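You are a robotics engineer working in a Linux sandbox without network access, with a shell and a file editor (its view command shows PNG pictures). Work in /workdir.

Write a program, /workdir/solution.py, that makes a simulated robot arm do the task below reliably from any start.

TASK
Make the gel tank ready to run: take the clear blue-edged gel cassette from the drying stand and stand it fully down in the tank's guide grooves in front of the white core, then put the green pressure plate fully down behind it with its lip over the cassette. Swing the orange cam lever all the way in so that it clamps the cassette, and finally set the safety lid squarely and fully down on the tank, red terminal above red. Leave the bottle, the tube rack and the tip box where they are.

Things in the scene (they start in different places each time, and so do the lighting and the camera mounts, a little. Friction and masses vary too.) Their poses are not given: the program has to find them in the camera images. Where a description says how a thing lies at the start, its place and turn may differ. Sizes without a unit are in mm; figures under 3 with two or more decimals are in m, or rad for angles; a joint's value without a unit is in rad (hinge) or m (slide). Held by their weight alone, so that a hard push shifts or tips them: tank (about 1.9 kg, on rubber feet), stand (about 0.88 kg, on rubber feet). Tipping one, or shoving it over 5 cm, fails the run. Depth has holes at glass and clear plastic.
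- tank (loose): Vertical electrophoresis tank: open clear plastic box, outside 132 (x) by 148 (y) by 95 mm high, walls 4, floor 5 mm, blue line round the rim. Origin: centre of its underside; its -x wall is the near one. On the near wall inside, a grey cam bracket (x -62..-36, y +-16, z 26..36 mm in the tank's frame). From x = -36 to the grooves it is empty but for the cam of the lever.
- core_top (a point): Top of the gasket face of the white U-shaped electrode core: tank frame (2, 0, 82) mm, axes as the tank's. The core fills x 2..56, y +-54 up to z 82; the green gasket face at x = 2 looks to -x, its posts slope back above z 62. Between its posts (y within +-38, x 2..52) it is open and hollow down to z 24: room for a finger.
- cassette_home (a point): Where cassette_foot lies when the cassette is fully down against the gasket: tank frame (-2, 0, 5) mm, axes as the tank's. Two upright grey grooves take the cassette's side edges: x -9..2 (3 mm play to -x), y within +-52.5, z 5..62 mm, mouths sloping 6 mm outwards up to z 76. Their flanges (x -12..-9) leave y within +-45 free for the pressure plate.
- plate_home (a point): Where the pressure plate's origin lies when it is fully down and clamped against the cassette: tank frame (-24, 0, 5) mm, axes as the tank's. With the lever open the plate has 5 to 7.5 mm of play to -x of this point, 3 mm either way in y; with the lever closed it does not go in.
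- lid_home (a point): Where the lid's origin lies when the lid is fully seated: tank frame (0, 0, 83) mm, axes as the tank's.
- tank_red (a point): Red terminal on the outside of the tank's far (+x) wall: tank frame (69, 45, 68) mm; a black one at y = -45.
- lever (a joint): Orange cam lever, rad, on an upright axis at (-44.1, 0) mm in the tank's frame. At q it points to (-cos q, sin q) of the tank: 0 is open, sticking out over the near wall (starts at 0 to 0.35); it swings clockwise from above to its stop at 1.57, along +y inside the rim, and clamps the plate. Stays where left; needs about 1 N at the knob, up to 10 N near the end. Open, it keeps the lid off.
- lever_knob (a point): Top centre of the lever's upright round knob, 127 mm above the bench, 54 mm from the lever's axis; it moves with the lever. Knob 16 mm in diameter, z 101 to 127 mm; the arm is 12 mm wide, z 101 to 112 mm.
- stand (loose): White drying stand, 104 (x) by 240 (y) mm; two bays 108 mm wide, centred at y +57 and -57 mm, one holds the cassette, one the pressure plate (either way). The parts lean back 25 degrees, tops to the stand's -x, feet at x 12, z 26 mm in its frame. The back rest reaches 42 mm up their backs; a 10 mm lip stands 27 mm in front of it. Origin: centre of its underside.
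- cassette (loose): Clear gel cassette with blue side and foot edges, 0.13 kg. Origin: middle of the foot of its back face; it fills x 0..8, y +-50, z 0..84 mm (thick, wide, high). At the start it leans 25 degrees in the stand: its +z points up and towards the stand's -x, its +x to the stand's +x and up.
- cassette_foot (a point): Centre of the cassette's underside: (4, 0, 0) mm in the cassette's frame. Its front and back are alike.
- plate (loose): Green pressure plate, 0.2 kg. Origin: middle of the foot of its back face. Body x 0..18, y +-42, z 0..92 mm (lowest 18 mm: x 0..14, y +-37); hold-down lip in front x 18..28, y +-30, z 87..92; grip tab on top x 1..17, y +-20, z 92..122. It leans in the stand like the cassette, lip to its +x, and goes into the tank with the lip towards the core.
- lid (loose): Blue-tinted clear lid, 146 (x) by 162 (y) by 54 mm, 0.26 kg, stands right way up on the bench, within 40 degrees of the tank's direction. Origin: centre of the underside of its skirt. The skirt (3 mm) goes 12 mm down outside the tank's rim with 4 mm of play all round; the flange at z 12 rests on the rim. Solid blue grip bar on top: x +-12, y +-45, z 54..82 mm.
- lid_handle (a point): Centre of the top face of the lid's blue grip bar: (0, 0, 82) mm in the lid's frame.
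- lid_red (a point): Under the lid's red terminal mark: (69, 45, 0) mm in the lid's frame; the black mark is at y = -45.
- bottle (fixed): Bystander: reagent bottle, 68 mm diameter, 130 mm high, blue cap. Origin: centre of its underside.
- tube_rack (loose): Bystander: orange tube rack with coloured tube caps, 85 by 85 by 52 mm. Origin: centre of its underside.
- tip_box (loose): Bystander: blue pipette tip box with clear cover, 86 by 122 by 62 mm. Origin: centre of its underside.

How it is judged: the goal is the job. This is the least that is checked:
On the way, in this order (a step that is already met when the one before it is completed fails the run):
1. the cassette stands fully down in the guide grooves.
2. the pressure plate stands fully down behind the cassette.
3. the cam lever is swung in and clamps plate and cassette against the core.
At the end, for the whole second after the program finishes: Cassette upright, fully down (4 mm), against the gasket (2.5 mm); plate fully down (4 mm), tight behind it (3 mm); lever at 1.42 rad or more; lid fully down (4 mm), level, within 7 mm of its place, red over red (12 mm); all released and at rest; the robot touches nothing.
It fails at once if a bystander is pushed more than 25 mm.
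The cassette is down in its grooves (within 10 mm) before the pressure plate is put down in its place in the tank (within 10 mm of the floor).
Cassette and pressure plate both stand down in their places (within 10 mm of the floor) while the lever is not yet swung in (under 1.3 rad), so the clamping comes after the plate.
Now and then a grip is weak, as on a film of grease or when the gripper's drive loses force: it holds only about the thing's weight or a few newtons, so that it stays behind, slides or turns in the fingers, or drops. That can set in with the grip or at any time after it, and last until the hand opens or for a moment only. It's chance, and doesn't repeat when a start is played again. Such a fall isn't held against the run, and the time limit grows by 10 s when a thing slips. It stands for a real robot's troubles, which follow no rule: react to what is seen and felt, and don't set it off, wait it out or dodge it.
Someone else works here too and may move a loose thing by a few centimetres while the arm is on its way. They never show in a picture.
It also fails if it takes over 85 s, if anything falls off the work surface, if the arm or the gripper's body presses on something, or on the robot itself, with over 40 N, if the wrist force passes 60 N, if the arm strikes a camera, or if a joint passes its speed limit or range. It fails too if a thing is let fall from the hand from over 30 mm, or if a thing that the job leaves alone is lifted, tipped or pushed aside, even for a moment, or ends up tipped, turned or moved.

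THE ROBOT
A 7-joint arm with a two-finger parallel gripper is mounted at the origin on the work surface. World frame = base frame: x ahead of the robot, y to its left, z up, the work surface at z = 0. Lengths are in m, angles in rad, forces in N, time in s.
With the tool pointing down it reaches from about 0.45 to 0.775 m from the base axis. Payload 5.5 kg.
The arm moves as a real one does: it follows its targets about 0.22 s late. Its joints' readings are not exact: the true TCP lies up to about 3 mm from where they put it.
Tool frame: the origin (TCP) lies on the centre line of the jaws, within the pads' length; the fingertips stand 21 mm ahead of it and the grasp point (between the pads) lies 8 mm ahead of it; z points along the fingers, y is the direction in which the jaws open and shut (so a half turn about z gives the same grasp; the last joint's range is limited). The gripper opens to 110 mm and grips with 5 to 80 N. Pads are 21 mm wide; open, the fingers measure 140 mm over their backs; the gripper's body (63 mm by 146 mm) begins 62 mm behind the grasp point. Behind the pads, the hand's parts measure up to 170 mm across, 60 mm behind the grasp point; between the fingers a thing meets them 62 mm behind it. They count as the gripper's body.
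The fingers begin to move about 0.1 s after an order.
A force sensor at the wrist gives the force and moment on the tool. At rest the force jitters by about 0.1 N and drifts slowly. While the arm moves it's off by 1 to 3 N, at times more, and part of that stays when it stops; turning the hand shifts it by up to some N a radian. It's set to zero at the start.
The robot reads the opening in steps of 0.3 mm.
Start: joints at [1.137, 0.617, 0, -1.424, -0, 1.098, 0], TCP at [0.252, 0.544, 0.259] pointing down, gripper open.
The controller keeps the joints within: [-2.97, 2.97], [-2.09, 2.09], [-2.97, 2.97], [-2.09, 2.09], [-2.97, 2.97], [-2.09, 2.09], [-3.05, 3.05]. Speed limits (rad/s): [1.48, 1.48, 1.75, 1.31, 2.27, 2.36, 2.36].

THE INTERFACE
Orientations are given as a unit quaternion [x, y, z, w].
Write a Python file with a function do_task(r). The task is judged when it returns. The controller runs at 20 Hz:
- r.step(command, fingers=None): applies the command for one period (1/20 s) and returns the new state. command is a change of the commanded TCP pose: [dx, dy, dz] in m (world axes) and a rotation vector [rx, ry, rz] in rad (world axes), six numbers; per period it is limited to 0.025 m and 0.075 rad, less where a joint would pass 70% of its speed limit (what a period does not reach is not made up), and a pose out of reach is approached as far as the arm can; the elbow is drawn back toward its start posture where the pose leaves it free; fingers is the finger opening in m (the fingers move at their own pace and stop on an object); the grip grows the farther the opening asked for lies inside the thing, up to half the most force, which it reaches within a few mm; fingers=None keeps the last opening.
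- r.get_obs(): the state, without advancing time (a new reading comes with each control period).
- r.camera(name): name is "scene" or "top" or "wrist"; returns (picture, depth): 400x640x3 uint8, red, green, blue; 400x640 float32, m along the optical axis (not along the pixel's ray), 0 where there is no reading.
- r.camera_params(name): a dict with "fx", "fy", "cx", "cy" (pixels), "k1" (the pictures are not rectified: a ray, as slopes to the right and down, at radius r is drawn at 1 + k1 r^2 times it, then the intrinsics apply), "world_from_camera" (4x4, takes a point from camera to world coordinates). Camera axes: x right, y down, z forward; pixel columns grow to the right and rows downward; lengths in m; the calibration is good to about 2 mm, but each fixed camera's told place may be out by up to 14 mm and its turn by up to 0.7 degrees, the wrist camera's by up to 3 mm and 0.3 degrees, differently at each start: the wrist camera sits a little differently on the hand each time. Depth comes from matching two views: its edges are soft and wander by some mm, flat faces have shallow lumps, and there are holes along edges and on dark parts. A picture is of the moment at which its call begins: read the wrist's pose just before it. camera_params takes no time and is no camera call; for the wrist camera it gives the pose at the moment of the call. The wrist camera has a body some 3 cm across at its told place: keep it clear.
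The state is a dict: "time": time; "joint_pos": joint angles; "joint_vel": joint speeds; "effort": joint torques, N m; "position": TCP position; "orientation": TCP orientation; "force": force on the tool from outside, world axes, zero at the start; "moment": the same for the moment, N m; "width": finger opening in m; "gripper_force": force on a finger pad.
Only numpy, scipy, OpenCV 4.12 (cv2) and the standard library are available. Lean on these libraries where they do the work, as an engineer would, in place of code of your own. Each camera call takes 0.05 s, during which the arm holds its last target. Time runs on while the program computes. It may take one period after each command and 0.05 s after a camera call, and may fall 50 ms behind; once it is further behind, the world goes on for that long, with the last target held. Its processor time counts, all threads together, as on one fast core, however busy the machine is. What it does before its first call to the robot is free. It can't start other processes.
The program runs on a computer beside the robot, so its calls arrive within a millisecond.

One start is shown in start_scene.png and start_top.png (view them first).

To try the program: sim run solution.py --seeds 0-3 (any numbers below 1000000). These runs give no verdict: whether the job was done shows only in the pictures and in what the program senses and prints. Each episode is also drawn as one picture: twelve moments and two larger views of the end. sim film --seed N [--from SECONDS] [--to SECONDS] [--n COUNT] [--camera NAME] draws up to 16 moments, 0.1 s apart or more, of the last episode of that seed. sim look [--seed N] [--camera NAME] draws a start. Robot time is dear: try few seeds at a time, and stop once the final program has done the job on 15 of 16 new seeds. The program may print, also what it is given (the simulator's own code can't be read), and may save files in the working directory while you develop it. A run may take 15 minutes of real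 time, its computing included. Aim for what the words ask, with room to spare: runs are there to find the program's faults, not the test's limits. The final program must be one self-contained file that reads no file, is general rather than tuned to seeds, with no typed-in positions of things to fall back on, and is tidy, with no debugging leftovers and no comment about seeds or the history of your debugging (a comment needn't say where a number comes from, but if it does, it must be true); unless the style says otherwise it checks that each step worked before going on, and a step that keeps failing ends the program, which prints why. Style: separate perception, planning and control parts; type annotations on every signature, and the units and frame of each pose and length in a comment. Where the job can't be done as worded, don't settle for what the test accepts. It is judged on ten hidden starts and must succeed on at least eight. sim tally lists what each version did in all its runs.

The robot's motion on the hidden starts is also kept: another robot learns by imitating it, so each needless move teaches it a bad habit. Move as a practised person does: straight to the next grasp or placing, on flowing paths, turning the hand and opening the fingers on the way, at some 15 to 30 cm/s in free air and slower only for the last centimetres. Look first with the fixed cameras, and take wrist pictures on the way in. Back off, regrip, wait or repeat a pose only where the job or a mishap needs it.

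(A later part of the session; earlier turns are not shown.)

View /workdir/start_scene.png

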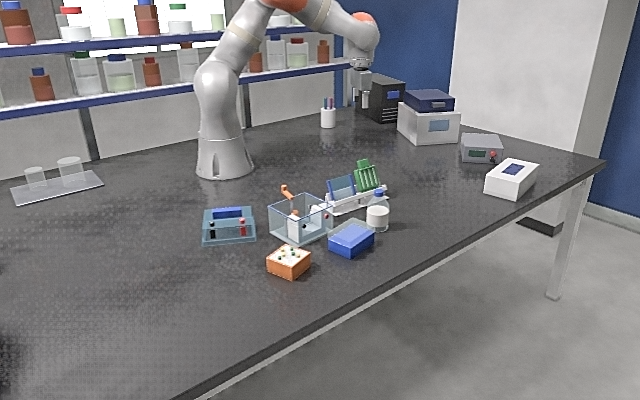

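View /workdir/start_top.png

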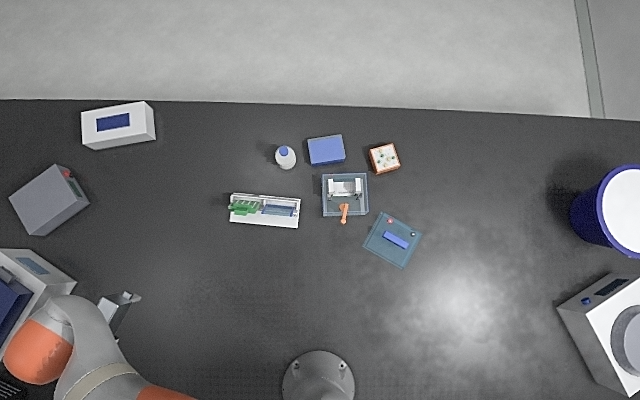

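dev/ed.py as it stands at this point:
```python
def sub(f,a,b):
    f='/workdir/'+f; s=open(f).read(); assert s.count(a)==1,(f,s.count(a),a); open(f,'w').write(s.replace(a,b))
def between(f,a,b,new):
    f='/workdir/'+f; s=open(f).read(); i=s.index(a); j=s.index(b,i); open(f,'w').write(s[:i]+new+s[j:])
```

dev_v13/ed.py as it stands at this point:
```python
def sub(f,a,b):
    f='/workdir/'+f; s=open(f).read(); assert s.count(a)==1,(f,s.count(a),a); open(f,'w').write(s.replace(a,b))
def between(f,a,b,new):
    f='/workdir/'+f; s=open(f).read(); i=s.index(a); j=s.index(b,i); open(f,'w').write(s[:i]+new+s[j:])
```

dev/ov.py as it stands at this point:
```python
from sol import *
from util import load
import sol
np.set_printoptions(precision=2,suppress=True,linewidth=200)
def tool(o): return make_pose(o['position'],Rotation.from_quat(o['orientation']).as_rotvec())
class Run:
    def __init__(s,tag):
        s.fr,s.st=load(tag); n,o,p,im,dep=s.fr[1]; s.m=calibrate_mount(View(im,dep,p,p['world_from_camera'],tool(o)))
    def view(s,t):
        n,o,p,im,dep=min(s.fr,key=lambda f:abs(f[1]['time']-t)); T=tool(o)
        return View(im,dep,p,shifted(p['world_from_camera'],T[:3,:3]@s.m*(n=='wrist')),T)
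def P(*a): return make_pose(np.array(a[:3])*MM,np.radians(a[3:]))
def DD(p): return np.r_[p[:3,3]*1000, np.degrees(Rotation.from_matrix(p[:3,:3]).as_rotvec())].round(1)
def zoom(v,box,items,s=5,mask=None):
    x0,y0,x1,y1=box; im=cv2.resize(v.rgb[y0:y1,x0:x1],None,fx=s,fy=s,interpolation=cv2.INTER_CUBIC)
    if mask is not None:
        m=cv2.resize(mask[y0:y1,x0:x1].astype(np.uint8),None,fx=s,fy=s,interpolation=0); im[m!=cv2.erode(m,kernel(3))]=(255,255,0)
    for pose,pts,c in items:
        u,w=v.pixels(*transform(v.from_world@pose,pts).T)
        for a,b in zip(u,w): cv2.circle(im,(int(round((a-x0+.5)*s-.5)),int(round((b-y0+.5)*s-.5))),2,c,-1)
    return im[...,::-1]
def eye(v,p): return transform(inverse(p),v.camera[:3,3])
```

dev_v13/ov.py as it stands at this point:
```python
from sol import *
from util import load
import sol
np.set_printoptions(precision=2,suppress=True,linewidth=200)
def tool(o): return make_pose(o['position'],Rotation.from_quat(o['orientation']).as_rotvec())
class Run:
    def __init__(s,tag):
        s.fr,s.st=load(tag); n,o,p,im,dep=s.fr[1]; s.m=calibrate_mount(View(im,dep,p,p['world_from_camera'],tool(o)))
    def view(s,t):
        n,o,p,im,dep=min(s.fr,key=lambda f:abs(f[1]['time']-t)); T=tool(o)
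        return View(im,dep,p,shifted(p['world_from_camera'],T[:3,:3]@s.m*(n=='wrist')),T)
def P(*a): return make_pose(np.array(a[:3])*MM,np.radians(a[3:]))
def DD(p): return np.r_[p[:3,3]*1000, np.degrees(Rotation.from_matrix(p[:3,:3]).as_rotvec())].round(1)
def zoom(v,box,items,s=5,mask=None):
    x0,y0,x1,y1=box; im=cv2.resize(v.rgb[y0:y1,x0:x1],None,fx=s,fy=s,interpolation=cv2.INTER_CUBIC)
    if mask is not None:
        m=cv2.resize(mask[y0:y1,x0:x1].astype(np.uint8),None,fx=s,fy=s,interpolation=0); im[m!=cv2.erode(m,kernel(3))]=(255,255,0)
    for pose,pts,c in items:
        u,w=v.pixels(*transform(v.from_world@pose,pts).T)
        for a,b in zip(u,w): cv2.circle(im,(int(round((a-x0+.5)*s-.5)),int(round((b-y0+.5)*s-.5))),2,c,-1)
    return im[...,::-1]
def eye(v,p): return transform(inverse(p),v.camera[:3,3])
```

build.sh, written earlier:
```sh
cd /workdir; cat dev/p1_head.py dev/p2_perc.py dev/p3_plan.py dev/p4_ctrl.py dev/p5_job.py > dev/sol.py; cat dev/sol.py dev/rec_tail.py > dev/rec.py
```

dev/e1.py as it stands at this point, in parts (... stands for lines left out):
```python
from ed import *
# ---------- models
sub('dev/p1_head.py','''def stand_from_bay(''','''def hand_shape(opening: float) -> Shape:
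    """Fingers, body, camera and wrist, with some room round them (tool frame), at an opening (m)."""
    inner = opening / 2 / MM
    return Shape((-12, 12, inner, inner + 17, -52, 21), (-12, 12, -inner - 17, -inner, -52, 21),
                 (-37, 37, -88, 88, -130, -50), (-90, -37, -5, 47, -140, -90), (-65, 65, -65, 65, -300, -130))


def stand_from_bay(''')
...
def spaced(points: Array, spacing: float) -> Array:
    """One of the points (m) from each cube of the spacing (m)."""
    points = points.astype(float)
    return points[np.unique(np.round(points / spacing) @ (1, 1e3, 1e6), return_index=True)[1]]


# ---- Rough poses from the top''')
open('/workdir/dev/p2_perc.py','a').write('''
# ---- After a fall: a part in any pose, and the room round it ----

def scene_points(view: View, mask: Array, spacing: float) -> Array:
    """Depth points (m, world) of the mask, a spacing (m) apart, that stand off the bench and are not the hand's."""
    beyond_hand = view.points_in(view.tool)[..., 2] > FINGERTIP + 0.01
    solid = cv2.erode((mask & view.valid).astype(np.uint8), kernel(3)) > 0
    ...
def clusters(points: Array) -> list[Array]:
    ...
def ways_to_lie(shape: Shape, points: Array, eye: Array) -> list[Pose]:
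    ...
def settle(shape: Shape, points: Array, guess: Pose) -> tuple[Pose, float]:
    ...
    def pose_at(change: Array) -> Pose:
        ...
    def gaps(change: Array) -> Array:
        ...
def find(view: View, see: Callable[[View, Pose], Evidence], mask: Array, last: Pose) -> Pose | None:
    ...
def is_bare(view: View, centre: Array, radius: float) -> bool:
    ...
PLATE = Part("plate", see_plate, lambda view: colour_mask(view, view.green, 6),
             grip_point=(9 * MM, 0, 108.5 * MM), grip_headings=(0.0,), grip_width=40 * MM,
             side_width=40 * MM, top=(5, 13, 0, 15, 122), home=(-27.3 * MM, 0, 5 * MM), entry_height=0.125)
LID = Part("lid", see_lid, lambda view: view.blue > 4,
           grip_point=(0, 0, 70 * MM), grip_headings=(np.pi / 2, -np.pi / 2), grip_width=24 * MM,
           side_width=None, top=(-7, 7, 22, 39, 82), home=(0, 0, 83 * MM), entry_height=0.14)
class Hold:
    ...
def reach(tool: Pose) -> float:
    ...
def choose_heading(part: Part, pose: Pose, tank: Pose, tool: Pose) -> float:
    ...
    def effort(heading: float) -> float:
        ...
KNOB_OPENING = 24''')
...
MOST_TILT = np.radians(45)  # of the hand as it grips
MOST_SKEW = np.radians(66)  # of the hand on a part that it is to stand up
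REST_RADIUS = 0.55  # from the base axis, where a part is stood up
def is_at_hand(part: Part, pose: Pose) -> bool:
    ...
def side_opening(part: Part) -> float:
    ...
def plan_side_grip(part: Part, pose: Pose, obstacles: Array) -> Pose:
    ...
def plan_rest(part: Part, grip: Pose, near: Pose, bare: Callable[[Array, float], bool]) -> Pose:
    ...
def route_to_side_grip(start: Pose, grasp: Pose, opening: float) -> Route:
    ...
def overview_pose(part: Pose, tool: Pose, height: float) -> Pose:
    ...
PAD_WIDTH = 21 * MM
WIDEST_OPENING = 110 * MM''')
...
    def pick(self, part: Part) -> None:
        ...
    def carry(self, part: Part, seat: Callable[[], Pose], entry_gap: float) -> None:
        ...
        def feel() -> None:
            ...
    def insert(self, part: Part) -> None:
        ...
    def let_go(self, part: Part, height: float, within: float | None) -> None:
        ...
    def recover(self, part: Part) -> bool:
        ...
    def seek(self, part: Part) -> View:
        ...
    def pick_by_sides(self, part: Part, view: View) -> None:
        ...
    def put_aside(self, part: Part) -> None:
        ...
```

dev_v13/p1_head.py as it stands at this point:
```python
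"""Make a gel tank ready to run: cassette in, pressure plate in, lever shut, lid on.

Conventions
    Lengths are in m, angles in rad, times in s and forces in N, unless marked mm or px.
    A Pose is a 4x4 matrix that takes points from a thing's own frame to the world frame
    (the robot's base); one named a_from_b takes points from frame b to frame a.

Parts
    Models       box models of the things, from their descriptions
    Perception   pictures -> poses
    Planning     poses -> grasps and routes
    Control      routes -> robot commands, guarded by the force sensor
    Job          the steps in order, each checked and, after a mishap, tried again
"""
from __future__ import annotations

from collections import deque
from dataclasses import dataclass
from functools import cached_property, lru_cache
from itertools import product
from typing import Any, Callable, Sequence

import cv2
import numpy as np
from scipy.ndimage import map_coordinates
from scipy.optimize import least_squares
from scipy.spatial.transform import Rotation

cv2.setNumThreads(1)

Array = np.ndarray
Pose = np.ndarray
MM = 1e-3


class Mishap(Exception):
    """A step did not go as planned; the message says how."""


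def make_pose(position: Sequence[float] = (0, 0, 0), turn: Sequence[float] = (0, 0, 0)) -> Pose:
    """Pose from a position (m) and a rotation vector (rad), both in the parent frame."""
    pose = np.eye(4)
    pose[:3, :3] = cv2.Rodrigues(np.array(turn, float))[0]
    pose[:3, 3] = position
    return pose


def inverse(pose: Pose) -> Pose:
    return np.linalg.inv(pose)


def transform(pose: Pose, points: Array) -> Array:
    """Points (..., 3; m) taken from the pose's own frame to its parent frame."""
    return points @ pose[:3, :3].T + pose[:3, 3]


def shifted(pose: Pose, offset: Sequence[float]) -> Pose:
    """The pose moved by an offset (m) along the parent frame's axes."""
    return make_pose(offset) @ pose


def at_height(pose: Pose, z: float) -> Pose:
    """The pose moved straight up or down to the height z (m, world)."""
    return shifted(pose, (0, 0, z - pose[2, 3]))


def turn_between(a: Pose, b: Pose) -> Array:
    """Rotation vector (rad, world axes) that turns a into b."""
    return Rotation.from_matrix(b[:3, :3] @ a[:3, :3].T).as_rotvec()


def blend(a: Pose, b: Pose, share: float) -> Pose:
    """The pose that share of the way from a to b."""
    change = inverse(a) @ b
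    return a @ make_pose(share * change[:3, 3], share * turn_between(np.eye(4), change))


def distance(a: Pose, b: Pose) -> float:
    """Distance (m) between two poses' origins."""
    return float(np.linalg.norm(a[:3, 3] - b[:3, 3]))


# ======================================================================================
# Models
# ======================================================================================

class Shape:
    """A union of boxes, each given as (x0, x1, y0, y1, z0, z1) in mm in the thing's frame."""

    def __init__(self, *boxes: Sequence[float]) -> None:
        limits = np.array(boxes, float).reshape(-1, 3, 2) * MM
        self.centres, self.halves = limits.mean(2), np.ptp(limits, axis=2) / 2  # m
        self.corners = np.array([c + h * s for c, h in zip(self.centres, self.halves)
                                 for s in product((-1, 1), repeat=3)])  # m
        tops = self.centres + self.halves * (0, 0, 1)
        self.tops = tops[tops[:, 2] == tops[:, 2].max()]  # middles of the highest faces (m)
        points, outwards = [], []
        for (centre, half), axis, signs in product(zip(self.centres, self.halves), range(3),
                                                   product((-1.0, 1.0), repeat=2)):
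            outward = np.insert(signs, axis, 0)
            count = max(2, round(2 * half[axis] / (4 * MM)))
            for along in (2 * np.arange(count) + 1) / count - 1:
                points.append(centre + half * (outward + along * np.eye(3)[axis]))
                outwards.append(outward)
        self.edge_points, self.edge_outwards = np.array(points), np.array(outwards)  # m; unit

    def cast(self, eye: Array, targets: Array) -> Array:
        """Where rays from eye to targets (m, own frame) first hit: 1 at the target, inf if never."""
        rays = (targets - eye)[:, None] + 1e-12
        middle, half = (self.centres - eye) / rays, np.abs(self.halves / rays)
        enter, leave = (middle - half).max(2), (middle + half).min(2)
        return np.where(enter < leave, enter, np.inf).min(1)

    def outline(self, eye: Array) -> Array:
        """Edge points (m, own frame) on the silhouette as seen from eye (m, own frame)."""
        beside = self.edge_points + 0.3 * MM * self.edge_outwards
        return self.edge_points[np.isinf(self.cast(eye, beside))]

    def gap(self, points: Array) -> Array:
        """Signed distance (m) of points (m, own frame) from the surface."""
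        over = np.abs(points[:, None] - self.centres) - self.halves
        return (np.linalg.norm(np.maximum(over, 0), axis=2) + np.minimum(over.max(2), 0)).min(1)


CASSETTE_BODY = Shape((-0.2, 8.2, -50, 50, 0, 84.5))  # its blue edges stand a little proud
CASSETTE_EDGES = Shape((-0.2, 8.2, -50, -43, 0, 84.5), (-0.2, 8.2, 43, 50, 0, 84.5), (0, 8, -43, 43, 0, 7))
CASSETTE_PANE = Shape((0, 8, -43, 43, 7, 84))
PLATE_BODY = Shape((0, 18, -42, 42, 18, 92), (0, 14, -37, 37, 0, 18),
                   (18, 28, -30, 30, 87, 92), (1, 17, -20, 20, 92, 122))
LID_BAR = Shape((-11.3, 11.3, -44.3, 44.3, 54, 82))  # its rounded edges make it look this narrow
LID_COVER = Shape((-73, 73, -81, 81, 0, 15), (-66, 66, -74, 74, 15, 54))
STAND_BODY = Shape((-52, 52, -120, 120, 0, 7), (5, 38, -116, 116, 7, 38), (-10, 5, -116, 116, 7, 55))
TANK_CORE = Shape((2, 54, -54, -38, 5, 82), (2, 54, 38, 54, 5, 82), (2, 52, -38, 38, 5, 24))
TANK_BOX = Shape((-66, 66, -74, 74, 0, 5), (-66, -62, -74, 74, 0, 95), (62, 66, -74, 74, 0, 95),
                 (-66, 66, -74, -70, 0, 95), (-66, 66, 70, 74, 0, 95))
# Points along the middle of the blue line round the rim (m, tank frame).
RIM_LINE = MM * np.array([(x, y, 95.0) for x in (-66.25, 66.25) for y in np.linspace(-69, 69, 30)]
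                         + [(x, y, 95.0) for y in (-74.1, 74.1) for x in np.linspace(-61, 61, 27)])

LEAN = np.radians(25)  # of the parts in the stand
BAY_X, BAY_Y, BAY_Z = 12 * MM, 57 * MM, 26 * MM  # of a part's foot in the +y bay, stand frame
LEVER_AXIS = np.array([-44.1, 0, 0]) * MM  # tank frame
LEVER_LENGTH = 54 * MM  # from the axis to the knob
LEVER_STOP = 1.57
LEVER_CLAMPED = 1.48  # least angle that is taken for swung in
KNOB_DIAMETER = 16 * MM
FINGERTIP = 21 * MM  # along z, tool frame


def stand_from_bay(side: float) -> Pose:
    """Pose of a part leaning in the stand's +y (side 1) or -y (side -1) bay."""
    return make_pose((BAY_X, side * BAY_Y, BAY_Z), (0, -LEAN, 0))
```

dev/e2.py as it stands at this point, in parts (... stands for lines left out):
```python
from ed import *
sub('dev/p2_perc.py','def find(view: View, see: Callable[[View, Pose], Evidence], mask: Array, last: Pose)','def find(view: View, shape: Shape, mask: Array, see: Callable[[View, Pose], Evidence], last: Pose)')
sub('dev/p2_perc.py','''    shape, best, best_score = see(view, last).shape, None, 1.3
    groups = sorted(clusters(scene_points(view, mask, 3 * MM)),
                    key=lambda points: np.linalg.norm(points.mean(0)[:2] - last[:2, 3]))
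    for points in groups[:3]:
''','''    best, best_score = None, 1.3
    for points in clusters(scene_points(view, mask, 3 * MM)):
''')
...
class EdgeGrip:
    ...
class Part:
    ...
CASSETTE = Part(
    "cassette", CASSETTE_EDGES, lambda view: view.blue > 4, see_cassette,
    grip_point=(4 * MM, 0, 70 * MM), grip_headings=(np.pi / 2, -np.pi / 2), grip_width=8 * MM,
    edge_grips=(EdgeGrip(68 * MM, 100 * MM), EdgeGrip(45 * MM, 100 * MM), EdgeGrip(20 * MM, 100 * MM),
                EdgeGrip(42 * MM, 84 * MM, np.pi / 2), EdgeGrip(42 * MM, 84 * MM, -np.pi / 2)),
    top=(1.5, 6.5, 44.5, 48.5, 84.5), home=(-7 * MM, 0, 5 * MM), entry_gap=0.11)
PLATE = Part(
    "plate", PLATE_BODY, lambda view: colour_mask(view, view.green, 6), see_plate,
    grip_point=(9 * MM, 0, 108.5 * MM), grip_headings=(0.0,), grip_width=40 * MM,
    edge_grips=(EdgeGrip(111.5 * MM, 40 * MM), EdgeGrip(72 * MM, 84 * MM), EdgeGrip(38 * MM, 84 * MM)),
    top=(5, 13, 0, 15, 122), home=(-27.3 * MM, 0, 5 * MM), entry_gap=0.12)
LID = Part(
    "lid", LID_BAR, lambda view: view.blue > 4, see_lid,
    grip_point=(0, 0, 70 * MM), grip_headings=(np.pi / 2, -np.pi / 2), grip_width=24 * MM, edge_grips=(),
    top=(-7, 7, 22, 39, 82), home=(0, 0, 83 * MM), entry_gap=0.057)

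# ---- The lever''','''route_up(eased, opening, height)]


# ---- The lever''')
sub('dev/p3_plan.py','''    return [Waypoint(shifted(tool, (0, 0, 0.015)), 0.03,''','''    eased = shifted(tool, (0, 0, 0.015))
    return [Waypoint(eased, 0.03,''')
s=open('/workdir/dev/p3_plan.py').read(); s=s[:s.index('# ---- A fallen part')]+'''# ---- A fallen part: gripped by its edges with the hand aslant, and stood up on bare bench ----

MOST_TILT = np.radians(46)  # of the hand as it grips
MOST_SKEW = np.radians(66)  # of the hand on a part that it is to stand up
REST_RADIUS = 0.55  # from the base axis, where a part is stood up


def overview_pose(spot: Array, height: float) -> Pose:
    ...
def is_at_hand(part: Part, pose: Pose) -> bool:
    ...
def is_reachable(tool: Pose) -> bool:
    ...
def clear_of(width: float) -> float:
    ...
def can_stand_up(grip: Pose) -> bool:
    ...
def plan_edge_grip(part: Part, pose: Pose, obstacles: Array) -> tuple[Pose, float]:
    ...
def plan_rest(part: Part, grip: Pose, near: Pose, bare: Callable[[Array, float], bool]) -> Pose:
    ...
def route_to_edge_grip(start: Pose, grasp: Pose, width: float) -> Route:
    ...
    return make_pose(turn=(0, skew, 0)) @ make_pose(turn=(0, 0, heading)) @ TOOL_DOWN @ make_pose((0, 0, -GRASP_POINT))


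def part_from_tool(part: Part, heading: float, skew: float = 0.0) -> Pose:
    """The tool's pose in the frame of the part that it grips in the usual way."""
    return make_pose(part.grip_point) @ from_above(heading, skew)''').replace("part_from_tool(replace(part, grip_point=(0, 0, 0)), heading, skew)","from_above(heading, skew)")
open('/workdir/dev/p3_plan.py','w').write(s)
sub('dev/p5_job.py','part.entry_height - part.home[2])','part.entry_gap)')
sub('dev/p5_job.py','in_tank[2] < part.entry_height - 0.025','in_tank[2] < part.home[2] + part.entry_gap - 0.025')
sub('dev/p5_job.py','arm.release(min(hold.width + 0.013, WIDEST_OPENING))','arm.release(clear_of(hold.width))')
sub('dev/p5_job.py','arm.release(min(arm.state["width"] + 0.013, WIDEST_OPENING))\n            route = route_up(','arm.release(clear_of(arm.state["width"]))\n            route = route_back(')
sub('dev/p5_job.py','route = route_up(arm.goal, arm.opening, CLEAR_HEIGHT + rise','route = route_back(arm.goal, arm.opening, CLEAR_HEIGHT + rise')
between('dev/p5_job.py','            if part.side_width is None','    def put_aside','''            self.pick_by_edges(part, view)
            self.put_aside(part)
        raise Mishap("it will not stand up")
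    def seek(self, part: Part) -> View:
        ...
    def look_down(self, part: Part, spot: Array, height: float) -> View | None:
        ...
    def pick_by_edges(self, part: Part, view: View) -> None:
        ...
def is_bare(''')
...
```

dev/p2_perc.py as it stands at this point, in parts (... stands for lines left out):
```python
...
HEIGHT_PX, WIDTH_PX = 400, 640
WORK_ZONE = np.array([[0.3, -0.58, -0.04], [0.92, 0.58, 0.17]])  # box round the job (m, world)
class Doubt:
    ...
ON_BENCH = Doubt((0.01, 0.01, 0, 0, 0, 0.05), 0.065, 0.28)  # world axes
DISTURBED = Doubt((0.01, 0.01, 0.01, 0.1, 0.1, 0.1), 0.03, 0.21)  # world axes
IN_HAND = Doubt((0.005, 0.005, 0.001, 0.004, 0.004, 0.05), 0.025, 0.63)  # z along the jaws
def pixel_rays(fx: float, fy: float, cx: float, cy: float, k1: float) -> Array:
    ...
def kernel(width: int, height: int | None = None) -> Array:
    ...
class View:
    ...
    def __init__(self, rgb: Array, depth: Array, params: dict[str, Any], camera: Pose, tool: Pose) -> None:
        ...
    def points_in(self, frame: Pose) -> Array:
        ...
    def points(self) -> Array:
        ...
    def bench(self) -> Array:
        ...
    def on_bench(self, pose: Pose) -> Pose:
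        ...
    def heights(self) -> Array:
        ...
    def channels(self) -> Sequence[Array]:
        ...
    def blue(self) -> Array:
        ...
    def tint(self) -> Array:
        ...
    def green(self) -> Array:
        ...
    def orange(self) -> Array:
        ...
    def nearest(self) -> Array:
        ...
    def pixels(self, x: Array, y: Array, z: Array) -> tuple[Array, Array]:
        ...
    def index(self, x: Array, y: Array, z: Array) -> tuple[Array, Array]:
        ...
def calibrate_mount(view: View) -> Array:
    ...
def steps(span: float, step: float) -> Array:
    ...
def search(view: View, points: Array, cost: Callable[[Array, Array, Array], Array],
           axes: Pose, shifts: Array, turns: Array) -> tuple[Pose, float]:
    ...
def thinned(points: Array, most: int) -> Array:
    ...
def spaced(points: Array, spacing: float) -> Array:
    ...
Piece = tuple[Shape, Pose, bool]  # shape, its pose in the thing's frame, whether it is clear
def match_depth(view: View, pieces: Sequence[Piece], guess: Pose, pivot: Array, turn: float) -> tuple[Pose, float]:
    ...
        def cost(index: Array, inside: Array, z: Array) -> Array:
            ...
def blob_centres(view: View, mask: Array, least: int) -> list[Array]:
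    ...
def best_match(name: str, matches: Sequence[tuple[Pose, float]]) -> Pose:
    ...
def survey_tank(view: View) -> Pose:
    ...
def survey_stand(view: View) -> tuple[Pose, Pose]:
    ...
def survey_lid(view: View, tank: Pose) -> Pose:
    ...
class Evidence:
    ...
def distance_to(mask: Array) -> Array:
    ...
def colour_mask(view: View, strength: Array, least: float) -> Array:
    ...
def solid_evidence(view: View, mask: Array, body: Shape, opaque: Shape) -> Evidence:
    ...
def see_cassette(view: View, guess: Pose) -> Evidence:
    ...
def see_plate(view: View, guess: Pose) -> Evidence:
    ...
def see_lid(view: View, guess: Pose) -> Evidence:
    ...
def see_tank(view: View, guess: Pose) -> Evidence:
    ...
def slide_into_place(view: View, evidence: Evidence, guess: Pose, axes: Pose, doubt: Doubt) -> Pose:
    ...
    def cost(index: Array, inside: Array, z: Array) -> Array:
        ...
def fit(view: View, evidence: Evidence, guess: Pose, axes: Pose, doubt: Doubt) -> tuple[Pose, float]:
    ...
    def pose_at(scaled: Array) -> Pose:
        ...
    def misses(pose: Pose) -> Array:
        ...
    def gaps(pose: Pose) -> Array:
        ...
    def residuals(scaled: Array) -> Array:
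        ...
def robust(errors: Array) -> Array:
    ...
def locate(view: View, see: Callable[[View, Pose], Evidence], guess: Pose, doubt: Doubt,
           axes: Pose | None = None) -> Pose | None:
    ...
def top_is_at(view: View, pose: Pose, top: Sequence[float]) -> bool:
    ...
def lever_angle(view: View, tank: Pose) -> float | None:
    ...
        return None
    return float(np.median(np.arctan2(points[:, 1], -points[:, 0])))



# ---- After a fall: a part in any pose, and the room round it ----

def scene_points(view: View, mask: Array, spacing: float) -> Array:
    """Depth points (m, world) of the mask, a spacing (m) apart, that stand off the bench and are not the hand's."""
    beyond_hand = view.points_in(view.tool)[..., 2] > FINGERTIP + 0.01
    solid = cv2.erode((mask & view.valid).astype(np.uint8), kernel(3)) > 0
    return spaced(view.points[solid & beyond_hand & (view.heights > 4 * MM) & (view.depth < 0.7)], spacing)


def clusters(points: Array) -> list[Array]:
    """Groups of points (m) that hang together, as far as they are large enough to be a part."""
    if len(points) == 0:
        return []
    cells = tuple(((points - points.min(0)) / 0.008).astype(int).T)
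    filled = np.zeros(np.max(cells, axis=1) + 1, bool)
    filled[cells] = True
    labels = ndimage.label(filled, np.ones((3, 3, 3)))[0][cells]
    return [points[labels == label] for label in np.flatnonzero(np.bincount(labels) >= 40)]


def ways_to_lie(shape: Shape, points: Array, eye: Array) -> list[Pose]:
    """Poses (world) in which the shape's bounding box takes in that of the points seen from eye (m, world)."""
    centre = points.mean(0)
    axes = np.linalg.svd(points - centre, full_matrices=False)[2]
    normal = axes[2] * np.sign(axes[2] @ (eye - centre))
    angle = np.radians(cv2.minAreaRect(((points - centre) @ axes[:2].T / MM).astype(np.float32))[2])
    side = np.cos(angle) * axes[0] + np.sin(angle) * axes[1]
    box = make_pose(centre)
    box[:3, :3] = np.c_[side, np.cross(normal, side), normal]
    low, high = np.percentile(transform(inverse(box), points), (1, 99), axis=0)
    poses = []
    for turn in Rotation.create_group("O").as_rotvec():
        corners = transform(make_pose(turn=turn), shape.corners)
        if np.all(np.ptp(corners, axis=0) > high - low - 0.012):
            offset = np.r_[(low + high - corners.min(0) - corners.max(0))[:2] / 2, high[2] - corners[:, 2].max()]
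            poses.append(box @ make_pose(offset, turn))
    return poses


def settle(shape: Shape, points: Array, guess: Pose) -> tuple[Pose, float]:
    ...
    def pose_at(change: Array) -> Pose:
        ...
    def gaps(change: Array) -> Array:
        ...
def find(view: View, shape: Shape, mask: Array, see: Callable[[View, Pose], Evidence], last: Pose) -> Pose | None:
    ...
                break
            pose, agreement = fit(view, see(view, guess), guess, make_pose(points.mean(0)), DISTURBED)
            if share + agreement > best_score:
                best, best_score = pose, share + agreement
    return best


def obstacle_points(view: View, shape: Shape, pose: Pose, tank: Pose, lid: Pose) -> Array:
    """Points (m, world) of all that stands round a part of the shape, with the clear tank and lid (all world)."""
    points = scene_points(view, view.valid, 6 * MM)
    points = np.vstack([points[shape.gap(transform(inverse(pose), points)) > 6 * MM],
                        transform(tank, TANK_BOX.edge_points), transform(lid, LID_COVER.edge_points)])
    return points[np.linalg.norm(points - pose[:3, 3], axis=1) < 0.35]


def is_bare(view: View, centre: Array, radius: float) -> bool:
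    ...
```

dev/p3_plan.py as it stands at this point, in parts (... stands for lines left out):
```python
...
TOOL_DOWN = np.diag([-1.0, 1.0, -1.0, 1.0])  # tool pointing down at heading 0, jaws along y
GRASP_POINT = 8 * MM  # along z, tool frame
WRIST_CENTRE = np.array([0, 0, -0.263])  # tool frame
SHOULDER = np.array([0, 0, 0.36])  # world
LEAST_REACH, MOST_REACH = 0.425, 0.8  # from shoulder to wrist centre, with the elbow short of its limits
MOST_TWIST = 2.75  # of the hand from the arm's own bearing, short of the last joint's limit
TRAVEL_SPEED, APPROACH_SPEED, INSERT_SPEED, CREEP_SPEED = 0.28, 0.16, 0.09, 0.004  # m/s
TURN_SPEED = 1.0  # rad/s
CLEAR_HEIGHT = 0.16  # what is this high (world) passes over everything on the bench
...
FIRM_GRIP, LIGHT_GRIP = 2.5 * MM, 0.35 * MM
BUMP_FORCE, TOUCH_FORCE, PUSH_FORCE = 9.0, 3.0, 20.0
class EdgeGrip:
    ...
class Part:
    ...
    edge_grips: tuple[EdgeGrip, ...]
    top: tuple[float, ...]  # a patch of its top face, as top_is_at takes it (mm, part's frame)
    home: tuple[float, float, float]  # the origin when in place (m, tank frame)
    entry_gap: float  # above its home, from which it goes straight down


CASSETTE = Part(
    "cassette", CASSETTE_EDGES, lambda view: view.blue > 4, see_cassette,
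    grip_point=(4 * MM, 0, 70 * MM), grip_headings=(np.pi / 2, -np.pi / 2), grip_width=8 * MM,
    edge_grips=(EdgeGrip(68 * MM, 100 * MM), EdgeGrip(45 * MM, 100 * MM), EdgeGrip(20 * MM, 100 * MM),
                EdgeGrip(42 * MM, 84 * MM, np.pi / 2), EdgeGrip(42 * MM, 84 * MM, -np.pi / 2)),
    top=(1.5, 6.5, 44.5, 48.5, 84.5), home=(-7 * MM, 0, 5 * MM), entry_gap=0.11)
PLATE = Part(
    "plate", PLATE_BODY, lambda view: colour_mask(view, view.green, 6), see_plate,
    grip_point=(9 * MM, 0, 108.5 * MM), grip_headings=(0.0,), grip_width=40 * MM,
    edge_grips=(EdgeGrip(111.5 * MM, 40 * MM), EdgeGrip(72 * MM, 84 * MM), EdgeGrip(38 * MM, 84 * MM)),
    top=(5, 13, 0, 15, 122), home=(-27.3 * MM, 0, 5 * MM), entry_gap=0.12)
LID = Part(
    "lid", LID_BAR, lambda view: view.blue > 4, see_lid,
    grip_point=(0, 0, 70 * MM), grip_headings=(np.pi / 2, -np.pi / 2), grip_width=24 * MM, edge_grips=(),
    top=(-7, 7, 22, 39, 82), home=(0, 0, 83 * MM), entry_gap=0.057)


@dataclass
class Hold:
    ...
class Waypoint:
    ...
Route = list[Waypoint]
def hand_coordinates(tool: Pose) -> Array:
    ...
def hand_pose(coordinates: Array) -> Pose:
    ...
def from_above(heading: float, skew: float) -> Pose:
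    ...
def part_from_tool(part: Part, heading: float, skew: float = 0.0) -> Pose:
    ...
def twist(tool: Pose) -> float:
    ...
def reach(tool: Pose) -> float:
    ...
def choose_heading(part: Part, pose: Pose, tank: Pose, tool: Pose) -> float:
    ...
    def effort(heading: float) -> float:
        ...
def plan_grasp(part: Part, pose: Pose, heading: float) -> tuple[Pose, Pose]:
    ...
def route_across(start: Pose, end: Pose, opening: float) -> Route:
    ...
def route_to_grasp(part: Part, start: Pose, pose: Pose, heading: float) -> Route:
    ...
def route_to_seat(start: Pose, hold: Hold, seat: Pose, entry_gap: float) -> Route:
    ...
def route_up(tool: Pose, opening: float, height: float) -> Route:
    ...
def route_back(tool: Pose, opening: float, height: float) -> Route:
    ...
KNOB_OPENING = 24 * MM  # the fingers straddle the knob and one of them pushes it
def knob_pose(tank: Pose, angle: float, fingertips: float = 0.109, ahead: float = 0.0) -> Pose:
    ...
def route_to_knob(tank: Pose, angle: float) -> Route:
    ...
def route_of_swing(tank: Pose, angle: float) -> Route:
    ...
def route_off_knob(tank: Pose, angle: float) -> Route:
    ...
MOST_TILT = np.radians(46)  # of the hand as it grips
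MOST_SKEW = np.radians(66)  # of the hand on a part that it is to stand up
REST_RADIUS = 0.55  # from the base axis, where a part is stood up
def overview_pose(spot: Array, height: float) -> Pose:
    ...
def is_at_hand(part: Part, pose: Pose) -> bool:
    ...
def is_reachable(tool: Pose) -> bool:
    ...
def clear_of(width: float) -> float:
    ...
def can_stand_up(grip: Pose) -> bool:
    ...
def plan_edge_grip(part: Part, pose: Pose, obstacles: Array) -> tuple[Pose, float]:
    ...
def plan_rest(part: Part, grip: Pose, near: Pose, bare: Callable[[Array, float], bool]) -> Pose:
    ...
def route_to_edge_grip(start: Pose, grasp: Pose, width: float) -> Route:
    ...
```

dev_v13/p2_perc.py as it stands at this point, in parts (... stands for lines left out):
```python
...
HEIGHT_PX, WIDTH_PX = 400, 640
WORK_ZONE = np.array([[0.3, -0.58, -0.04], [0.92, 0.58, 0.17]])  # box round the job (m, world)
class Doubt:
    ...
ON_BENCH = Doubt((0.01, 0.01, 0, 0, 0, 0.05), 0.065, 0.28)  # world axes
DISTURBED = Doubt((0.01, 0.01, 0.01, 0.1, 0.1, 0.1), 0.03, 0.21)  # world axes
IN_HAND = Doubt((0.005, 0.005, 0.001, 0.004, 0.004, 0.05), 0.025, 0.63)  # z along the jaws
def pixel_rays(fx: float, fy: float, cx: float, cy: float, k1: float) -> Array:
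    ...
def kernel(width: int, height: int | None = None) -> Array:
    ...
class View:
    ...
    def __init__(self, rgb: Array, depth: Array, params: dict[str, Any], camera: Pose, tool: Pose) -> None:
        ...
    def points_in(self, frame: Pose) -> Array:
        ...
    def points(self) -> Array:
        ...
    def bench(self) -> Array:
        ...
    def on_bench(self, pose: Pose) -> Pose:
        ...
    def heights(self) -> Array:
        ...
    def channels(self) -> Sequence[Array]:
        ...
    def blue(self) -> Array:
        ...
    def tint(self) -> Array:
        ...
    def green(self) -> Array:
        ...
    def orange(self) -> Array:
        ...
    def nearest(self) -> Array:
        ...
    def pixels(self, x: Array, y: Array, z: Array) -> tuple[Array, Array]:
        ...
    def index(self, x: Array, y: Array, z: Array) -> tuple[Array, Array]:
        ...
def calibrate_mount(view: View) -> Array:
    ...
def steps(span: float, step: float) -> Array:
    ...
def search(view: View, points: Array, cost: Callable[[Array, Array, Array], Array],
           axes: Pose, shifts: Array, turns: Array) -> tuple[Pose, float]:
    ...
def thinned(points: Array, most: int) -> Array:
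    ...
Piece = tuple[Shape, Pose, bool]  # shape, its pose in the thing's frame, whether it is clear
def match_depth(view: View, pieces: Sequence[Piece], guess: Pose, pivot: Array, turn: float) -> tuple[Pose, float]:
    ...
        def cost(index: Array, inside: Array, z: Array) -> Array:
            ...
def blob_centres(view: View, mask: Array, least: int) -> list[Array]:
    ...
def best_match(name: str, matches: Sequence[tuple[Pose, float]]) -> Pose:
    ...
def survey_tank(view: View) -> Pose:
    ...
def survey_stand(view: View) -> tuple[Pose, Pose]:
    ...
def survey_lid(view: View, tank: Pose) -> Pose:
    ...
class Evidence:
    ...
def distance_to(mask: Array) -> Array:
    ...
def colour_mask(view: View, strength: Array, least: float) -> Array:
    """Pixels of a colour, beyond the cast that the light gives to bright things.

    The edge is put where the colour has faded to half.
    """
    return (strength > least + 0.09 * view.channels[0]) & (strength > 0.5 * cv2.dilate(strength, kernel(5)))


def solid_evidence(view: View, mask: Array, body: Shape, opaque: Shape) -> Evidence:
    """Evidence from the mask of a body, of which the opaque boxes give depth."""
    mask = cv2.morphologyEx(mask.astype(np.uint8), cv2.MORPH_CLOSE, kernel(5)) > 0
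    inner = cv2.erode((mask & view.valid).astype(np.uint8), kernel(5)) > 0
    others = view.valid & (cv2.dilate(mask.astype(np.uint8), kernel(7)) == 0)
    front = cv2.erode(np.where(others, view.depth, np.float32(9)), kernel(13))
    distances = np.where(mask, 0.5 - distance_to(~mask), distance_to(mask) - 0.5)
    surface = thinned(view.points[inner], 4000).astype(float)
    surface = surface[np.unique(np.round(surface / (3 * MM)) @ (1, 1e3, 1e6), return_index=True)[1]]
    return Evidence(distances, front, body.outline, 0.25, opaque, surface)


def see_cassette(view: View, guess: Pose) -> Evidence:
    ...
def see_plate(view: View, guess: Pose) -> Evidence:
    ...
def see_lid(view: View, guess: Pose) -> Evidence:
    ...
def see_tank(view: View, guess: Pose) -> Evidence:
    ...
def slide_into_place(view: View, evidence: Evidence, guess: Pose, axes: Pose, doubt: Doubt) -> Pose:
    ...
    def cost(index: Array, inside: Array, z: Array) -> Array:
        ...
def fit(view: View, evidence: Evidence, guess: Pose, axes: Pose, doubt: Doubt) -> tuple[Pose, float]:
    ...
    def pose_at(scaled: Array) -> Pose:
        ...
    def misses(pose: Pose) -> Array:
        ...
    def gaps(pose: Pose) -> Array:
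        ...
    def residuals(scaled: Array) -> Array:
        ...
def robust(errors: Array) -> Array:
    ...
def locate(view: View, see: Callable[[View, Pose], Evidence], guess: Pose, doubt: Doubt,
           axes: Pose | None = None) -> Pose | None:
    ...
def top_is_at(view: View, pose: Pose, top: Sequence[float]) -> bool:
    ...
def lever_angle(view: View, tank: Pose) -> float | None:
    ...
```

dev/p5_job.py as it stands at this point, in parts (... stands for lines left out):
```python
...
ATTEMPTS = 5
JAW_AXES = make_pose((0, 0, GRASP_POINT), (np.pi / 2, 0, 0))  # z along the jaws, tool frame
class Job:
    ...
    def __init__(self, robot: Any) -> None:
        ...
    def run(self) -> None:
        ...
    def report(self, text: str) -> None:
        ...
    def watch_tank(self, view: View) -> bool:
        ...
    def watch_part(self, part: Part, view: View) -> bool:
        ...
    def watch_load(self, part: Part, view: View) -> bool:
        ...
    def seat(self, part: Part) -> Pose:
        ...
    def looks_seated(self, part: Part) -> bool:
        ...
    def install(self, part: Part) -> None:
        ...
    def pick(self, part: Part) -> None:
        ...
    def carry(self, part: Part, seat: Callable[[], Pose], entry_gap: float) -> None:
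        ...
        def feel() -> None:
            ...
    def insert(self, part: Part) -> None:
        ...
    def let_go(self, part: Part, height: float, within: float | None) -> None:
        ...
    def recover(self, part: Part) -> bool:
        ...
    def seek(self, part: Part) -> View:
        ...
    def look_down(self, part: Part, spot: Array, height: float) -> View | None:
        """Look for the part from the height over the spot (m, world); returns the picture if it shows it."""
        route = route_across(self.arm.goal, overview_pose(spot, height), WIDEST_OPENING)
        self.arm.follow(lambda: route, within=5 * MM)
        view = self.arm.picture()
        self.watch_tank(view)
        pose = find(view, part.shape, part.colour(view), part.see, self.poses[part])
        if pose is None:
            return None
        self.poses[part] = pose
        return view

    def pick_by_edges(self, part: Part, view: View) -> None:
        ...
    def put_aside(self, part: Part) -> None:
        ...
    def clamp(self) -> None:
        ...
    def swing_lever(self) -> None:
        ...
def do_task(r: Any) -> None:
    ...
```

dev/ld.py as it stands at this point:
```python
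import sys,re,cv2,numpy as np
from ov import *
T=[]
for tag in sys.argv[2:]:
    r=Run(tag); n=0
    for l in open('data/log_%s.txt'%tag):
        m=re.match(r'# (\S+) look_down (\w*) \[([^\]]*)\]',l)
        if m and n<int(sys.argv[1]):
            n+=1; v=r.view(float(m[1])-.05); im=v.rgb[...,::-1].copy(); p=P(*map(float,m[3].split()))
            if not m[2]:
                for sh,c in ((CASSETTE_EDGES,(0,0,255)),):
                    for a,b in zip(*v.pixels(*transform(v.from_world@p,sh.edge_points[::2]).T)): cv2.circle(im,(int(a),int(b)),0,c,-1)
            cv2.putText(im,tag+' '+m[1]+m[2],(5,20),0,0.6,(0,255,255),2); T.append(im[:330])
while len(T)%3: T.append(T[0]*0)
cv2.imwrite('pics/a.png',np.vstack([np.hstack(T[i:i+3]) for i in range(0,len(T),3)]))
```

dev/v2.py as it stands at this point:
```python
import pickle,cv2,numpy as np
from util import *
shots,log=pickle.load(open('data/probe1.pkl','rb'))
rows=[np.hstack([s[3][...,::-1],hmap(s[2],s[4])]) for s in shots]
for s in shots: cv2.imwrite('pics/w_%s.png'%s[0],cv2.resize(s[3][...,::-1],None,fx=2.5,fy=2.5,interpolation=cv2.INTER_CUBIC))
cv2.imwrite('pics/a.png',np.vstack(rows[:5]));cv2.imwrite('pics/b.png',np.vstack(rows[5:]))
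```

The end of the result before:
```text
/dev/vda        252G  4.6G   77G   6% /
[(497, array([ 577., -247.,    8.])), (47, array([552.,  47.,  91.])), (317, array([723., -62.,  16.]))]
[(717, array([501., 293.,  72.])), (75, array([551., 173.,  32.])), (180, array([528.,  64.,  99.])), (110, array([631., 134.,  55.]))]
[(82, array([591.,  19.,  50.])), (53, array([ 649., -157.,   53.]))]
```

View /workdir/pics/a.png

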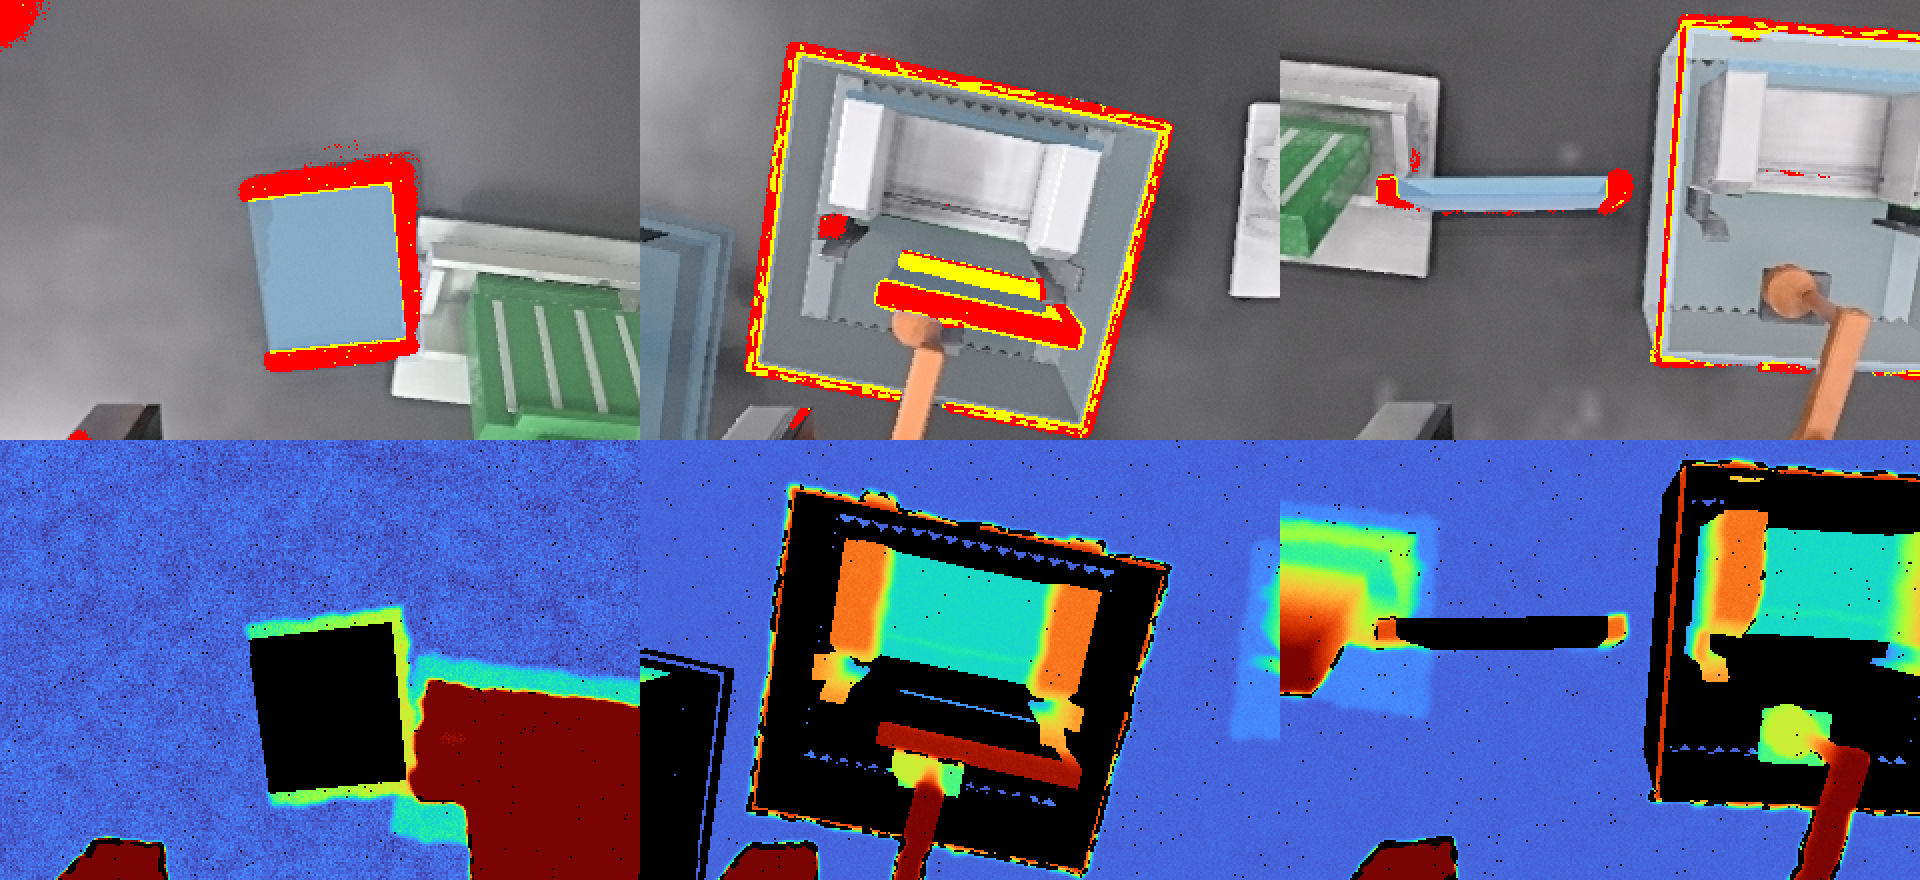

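```bash
cd /workdir/dev && cat > e3.py <<'E'
from ed import *
sub('dev/p1_head.py','''        tops = self.centres +''','''        self.filling = np.array([c + h * s for c, h in zip(self.centres, self.halves)
                                 for s in product((-0.6, -0.2, 0.2, 0.6), repeat=3)])  # points inside (m)
        tops = self.centres +''')
between('dev/p2_perc.py','def scene_points(','def clusters(','''def scene_points(view: View, mask: Array, spacing: float) -> Array:
    """Depth points (m, world) of the mask, a spacing (m) apart, without the hand and the smears at edges."""
    beyond_hand = view.points_in(view.tool)[..., 2] > FINGERTIP + 0.01
    even = cv2.dilate(view.depth, kernel(3)) - view.depth < 6 * MM
    return spaced(view.points[mask & view.valid & even & beyond_hand & (view.depth < 0.7)], spacing)


''')
sub('dev/p2_perc.py','>= 40)]','>= 30)]')
sub('dev/p2_perc.py','np.percentile(transform(inverse(box), points), (1, 99), axis=0)','np.percentile(transform(inverse(box), points), (2, 98), axis=0)')
between('dev/p2_perc.py','def find(','def obstacle_points','''def colour_share(view: View, shape: Shape, pose: Pose, mask: Array) -> float:
    """Share of the shape at the pose (world) that shows the mask's colour; what is hidden counts little."""
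    x, y, z = transform(view.from_world @ pose, shape.filling).T
    index, inside = view.index(x, y, z)
    coloured, depth = inside & mask.ravel()[index], view.depth.ravel()[index]
    hidden = ~coloured & (~inside | ((depth > 0) & (depth < z - 0.012)))
    return float(coloured.sum() / (len(z) - 0.7 * hidden.sum()))


def find(view: View, shape: Shape, mask: Array, see: Callable[[View, Pose], Evidence],
         last: Pose, tank: Pose) -> Pose | None:
    """Pose (world) of a part of the shape and the mask's colour, however it lies, or None.

    Of poses that look alike, it gives the one turned least from the last (world).
    """
    mask = cv2.morphologyEx(mask.astype(np.uint8), cv2.MORPH_CLOSE, kernel(5)) > 0
    points = scene_points(view, cv2.erode(mask.astype(np.uint8), kernel(3)) > 0, 3 * MM)
    points = points[TANK_BOX.gap(transform(inverse(tank), points)) > 3 * MM]

    def merit(pose: Pose, share: float) -> float:
        return share + colour_share(view, shape, pose, mask) - 0.02 * np.linalg.norm(turn_between(last, pose))

    ways = [settle(shape, thinned(group, 80), guess)
            for group in clusters(points) for guess in ways_to_lie(shape, group, view.camera[:3, 3])]
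    found = []
    for guess, share in sorted(ways, key=lambda way: -merit(*way))[:4]:
        pose, agreement = fit(view, see(view, guess), guess, make_pose(transform(guess, shape.corners.mean(0))), DISTURBED)
        if agreement > 0.6 and colour_share(view, shape, pose, mask) > 0.7:
            found.append((agreement + merit(pose, share), pose))
    return max(found, key=lambda way: way[0], default=(0, None))[1]


''')
sub('dev/p2_perc.py','scene_points(view, view.valid, 6 * MM)','scene_points(view, view.heights > 5 * MM, 6 * MM)')
s=open('/workdir/dev/p3_plan.py').read().replace('lambda view: view.blue > 4','solid_blue').replace('lambda view: colour_mask(view, view.green, 6)','solid_green'); open('/workdir/dev/p3_plan.py','w').write(s)
s=open('/workdir/dev/p2_perc.py').read().replace('colour_mask(view, view.green, 6)','solid_green(view)').replace('def solid_evidence(','''def solid_green(view: View) -> Array:
    return colour_mask(view, view.green, 6)


def solid_blue(view: View) -> Array:
    return colour_mask(view, view.blue, -2)


def solid_evidence(''');  open('/workdir/dev/p2_perc.py','w').write(s)
sub('dev/p5_job.py','part.see, self.poses[part])\n        if pose is None','part.see, self.poses[part], self.tank)\n        if pose is None')
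E
python3 e3.py; sh build.sh; cd ..; cat > dev/fo.py <<'E'
import sys,re,time,sol
from ov import *
T=[]; parts={'c':CASSETTE,'p':PLATE,'l':LID}
for tag in sys.argv[2:]:
    r=Run(tag); n=0; part=CASSETTE
    for l in open('data/log_%s.txt'%tag):
        m=re.match(r'# (\S+) watch_tank \w+ \[([^\]]*)\]',l)
        if m: tank=P(*map(float,m[2].split()))
        m=re.match(r' *\S+ s: (\w+):',l)
        if m: part=parts[m[1][0]]
        m=re.match(r'# (\S+) look_down',l)
        if m:
            n+=1; v=r.view(float(m[1])-.05); im=v.rgb[...,::-1].copy(); t0=time.time()
            p=find(v,part.shape,part.colour(v),part.see,tank,tank)
            print(tag,m[1],part.name,None if p is None else ((transform(p,part.shape.corners.mean(0))*1000).round(),p[:3,2],round(colour_share(v,part.shape,p,part.colour(v)),2)),round(time.time()-t0,2))
            if p is not None:
                for a,b in zip(*v.pixels(*transform(v.from_world@p,part.shape.edge_points[::2]).T)): cv2.circle(im,(int(a),int(b)),0,(0,0,255),-1)
            cv2.putText(im,tag+' '+m[1],(5,20),0,0.6,(0,255,255),2)
            if n<=int(sys.argv[1]): T.append(im[:330])
while len(T)%3: T.append(T[0]*0)
cv2.imwrite('pics/a.png',np.vstack([np.hstack(T[i:i+3]) for i in range(0,len(T),3)]))
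E
python3 dev/fo.py 3 k978b k931d k73fb k7618
```

```text
k978b 10.25 cassette (array([ 578., -248.,    5.]), array([-0.1 ,  0.99, -0.07]), 0.98) 0.25
k978b 11.25 cassette (array([ 579., -247.,    5.]), array([-0.11,  0.99, -0.06]), 0.91) 0.2
k978b 13.70 cassette None 0.25
k978b 15.54 cassette None 0.44
k978b 18.07 cassette (array([ 577., -248.,    5.]), array([-0.11,  0.99, -0.07]), 0.97) 0.27
k978b 21.43 cassette (array([ 578., -248.,    5.]), array([-0.11,  0.99, -0.07]), 0.98) 0.33
k978b 22.62 cassette (array([ 579., -248.,    8.]), array([-0.13,  0.99, -0.04]), 0.99) 0.14
k978b 25.06 cassette None 0.45
k978b 27.42 cassette (array([ 579., -247.,    5.]), array([-0.11,  0.99, -0.06]), 0.92) 0.13
k978b 31.02 cassette None 0.22
k978b 32.20 cassette (array([ 579., -247.,    5.]), array([-0.11,  0.99, -0.07]), 0.9) 0.13
k931d 9.40 cassette None 0.28
k931d 10.53 cassette (array([525.,  54.,  59.]), array([ 0.24,  0.97, -0.02]), 0.95) 0.36
k931d 12.70 cassette None 0.37
k931d 13.87 cassette (array([525.,  55.,  53.]), array([ 0.24,  0.97, -0.02]), 0.78) 0.46
k931d 15.97 cassette (array([524.,  55.,  52.]), array([ 0.23,  0.97, -0.  ]), 0.93) 0.22
k931d 17.02 cassette (array([523.,  55.,  52.]), array([ 0.23,  0.97, -0.01]), 0.95) 0.36
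k931d 19.27 cassette None 0.31
k931d 20.45 cassette (array([525.,  55.,  59.]), array([ 0.25,  0.97, -0.02]), 0.95) 0.37
k73fb 8.15 cassette (array([733., -18.,  32.]), array([-0.18,  0.03,  0.98]), 0.92) 0.43
k73fb 9.53 cassette (array([732., -28.,  32.]), array([-0.18, -0.16,  0.97]), 0.96) 0.37
k73fb 10.84 cassette None 0.01
k73fb 12.91 cassette (array([732., -21.,  31.]), array([-0.21,  0.01,  0.98]), 1.0) 0.23
k73fb 13.88 cassette (array([734., -31.,  33.]), array([-0.16, -0.01,  0.99]), 0.83) 0.33
k73fb 15.08 cassette None 0.09
k73fb 17.17 cassette (array([731., -22.,  37.]), array([-0.19,  0.05,  0.98]), 0.97) 0.33
k73fb 18.13 cassette (array([733., -30.,  34.]), array([-0.16, -0.07,  0.98]), 0.92) 0.29
k73fb 19.48 cassette None 0.13
k73fb 21.58 cassette (array([732., -23.,  32.]), array([-0.2 ,  0.03,  0.98]), 1.0) 0.5
k73fb 22.77 cassette (array([732., -32.,  32.]), array([-0.2 , -0.03,  0.98]), 0.99) 0.48
k73fb 24.12 cassette (array([737., -19.,  31.]), array([-0.09,  0.08,  0.99]), 0.73) 0.29
k7618 8.17 cassette (array([564.,  98.,   2.]), array([ 1.  , -0.06, -0.  ]), 0.94) 0.4
k7618 9.28 cassette (array([564.,  98.,   2.]), array([ 1.  , -0.06, -0.  ]), 0.99) 0.28
```

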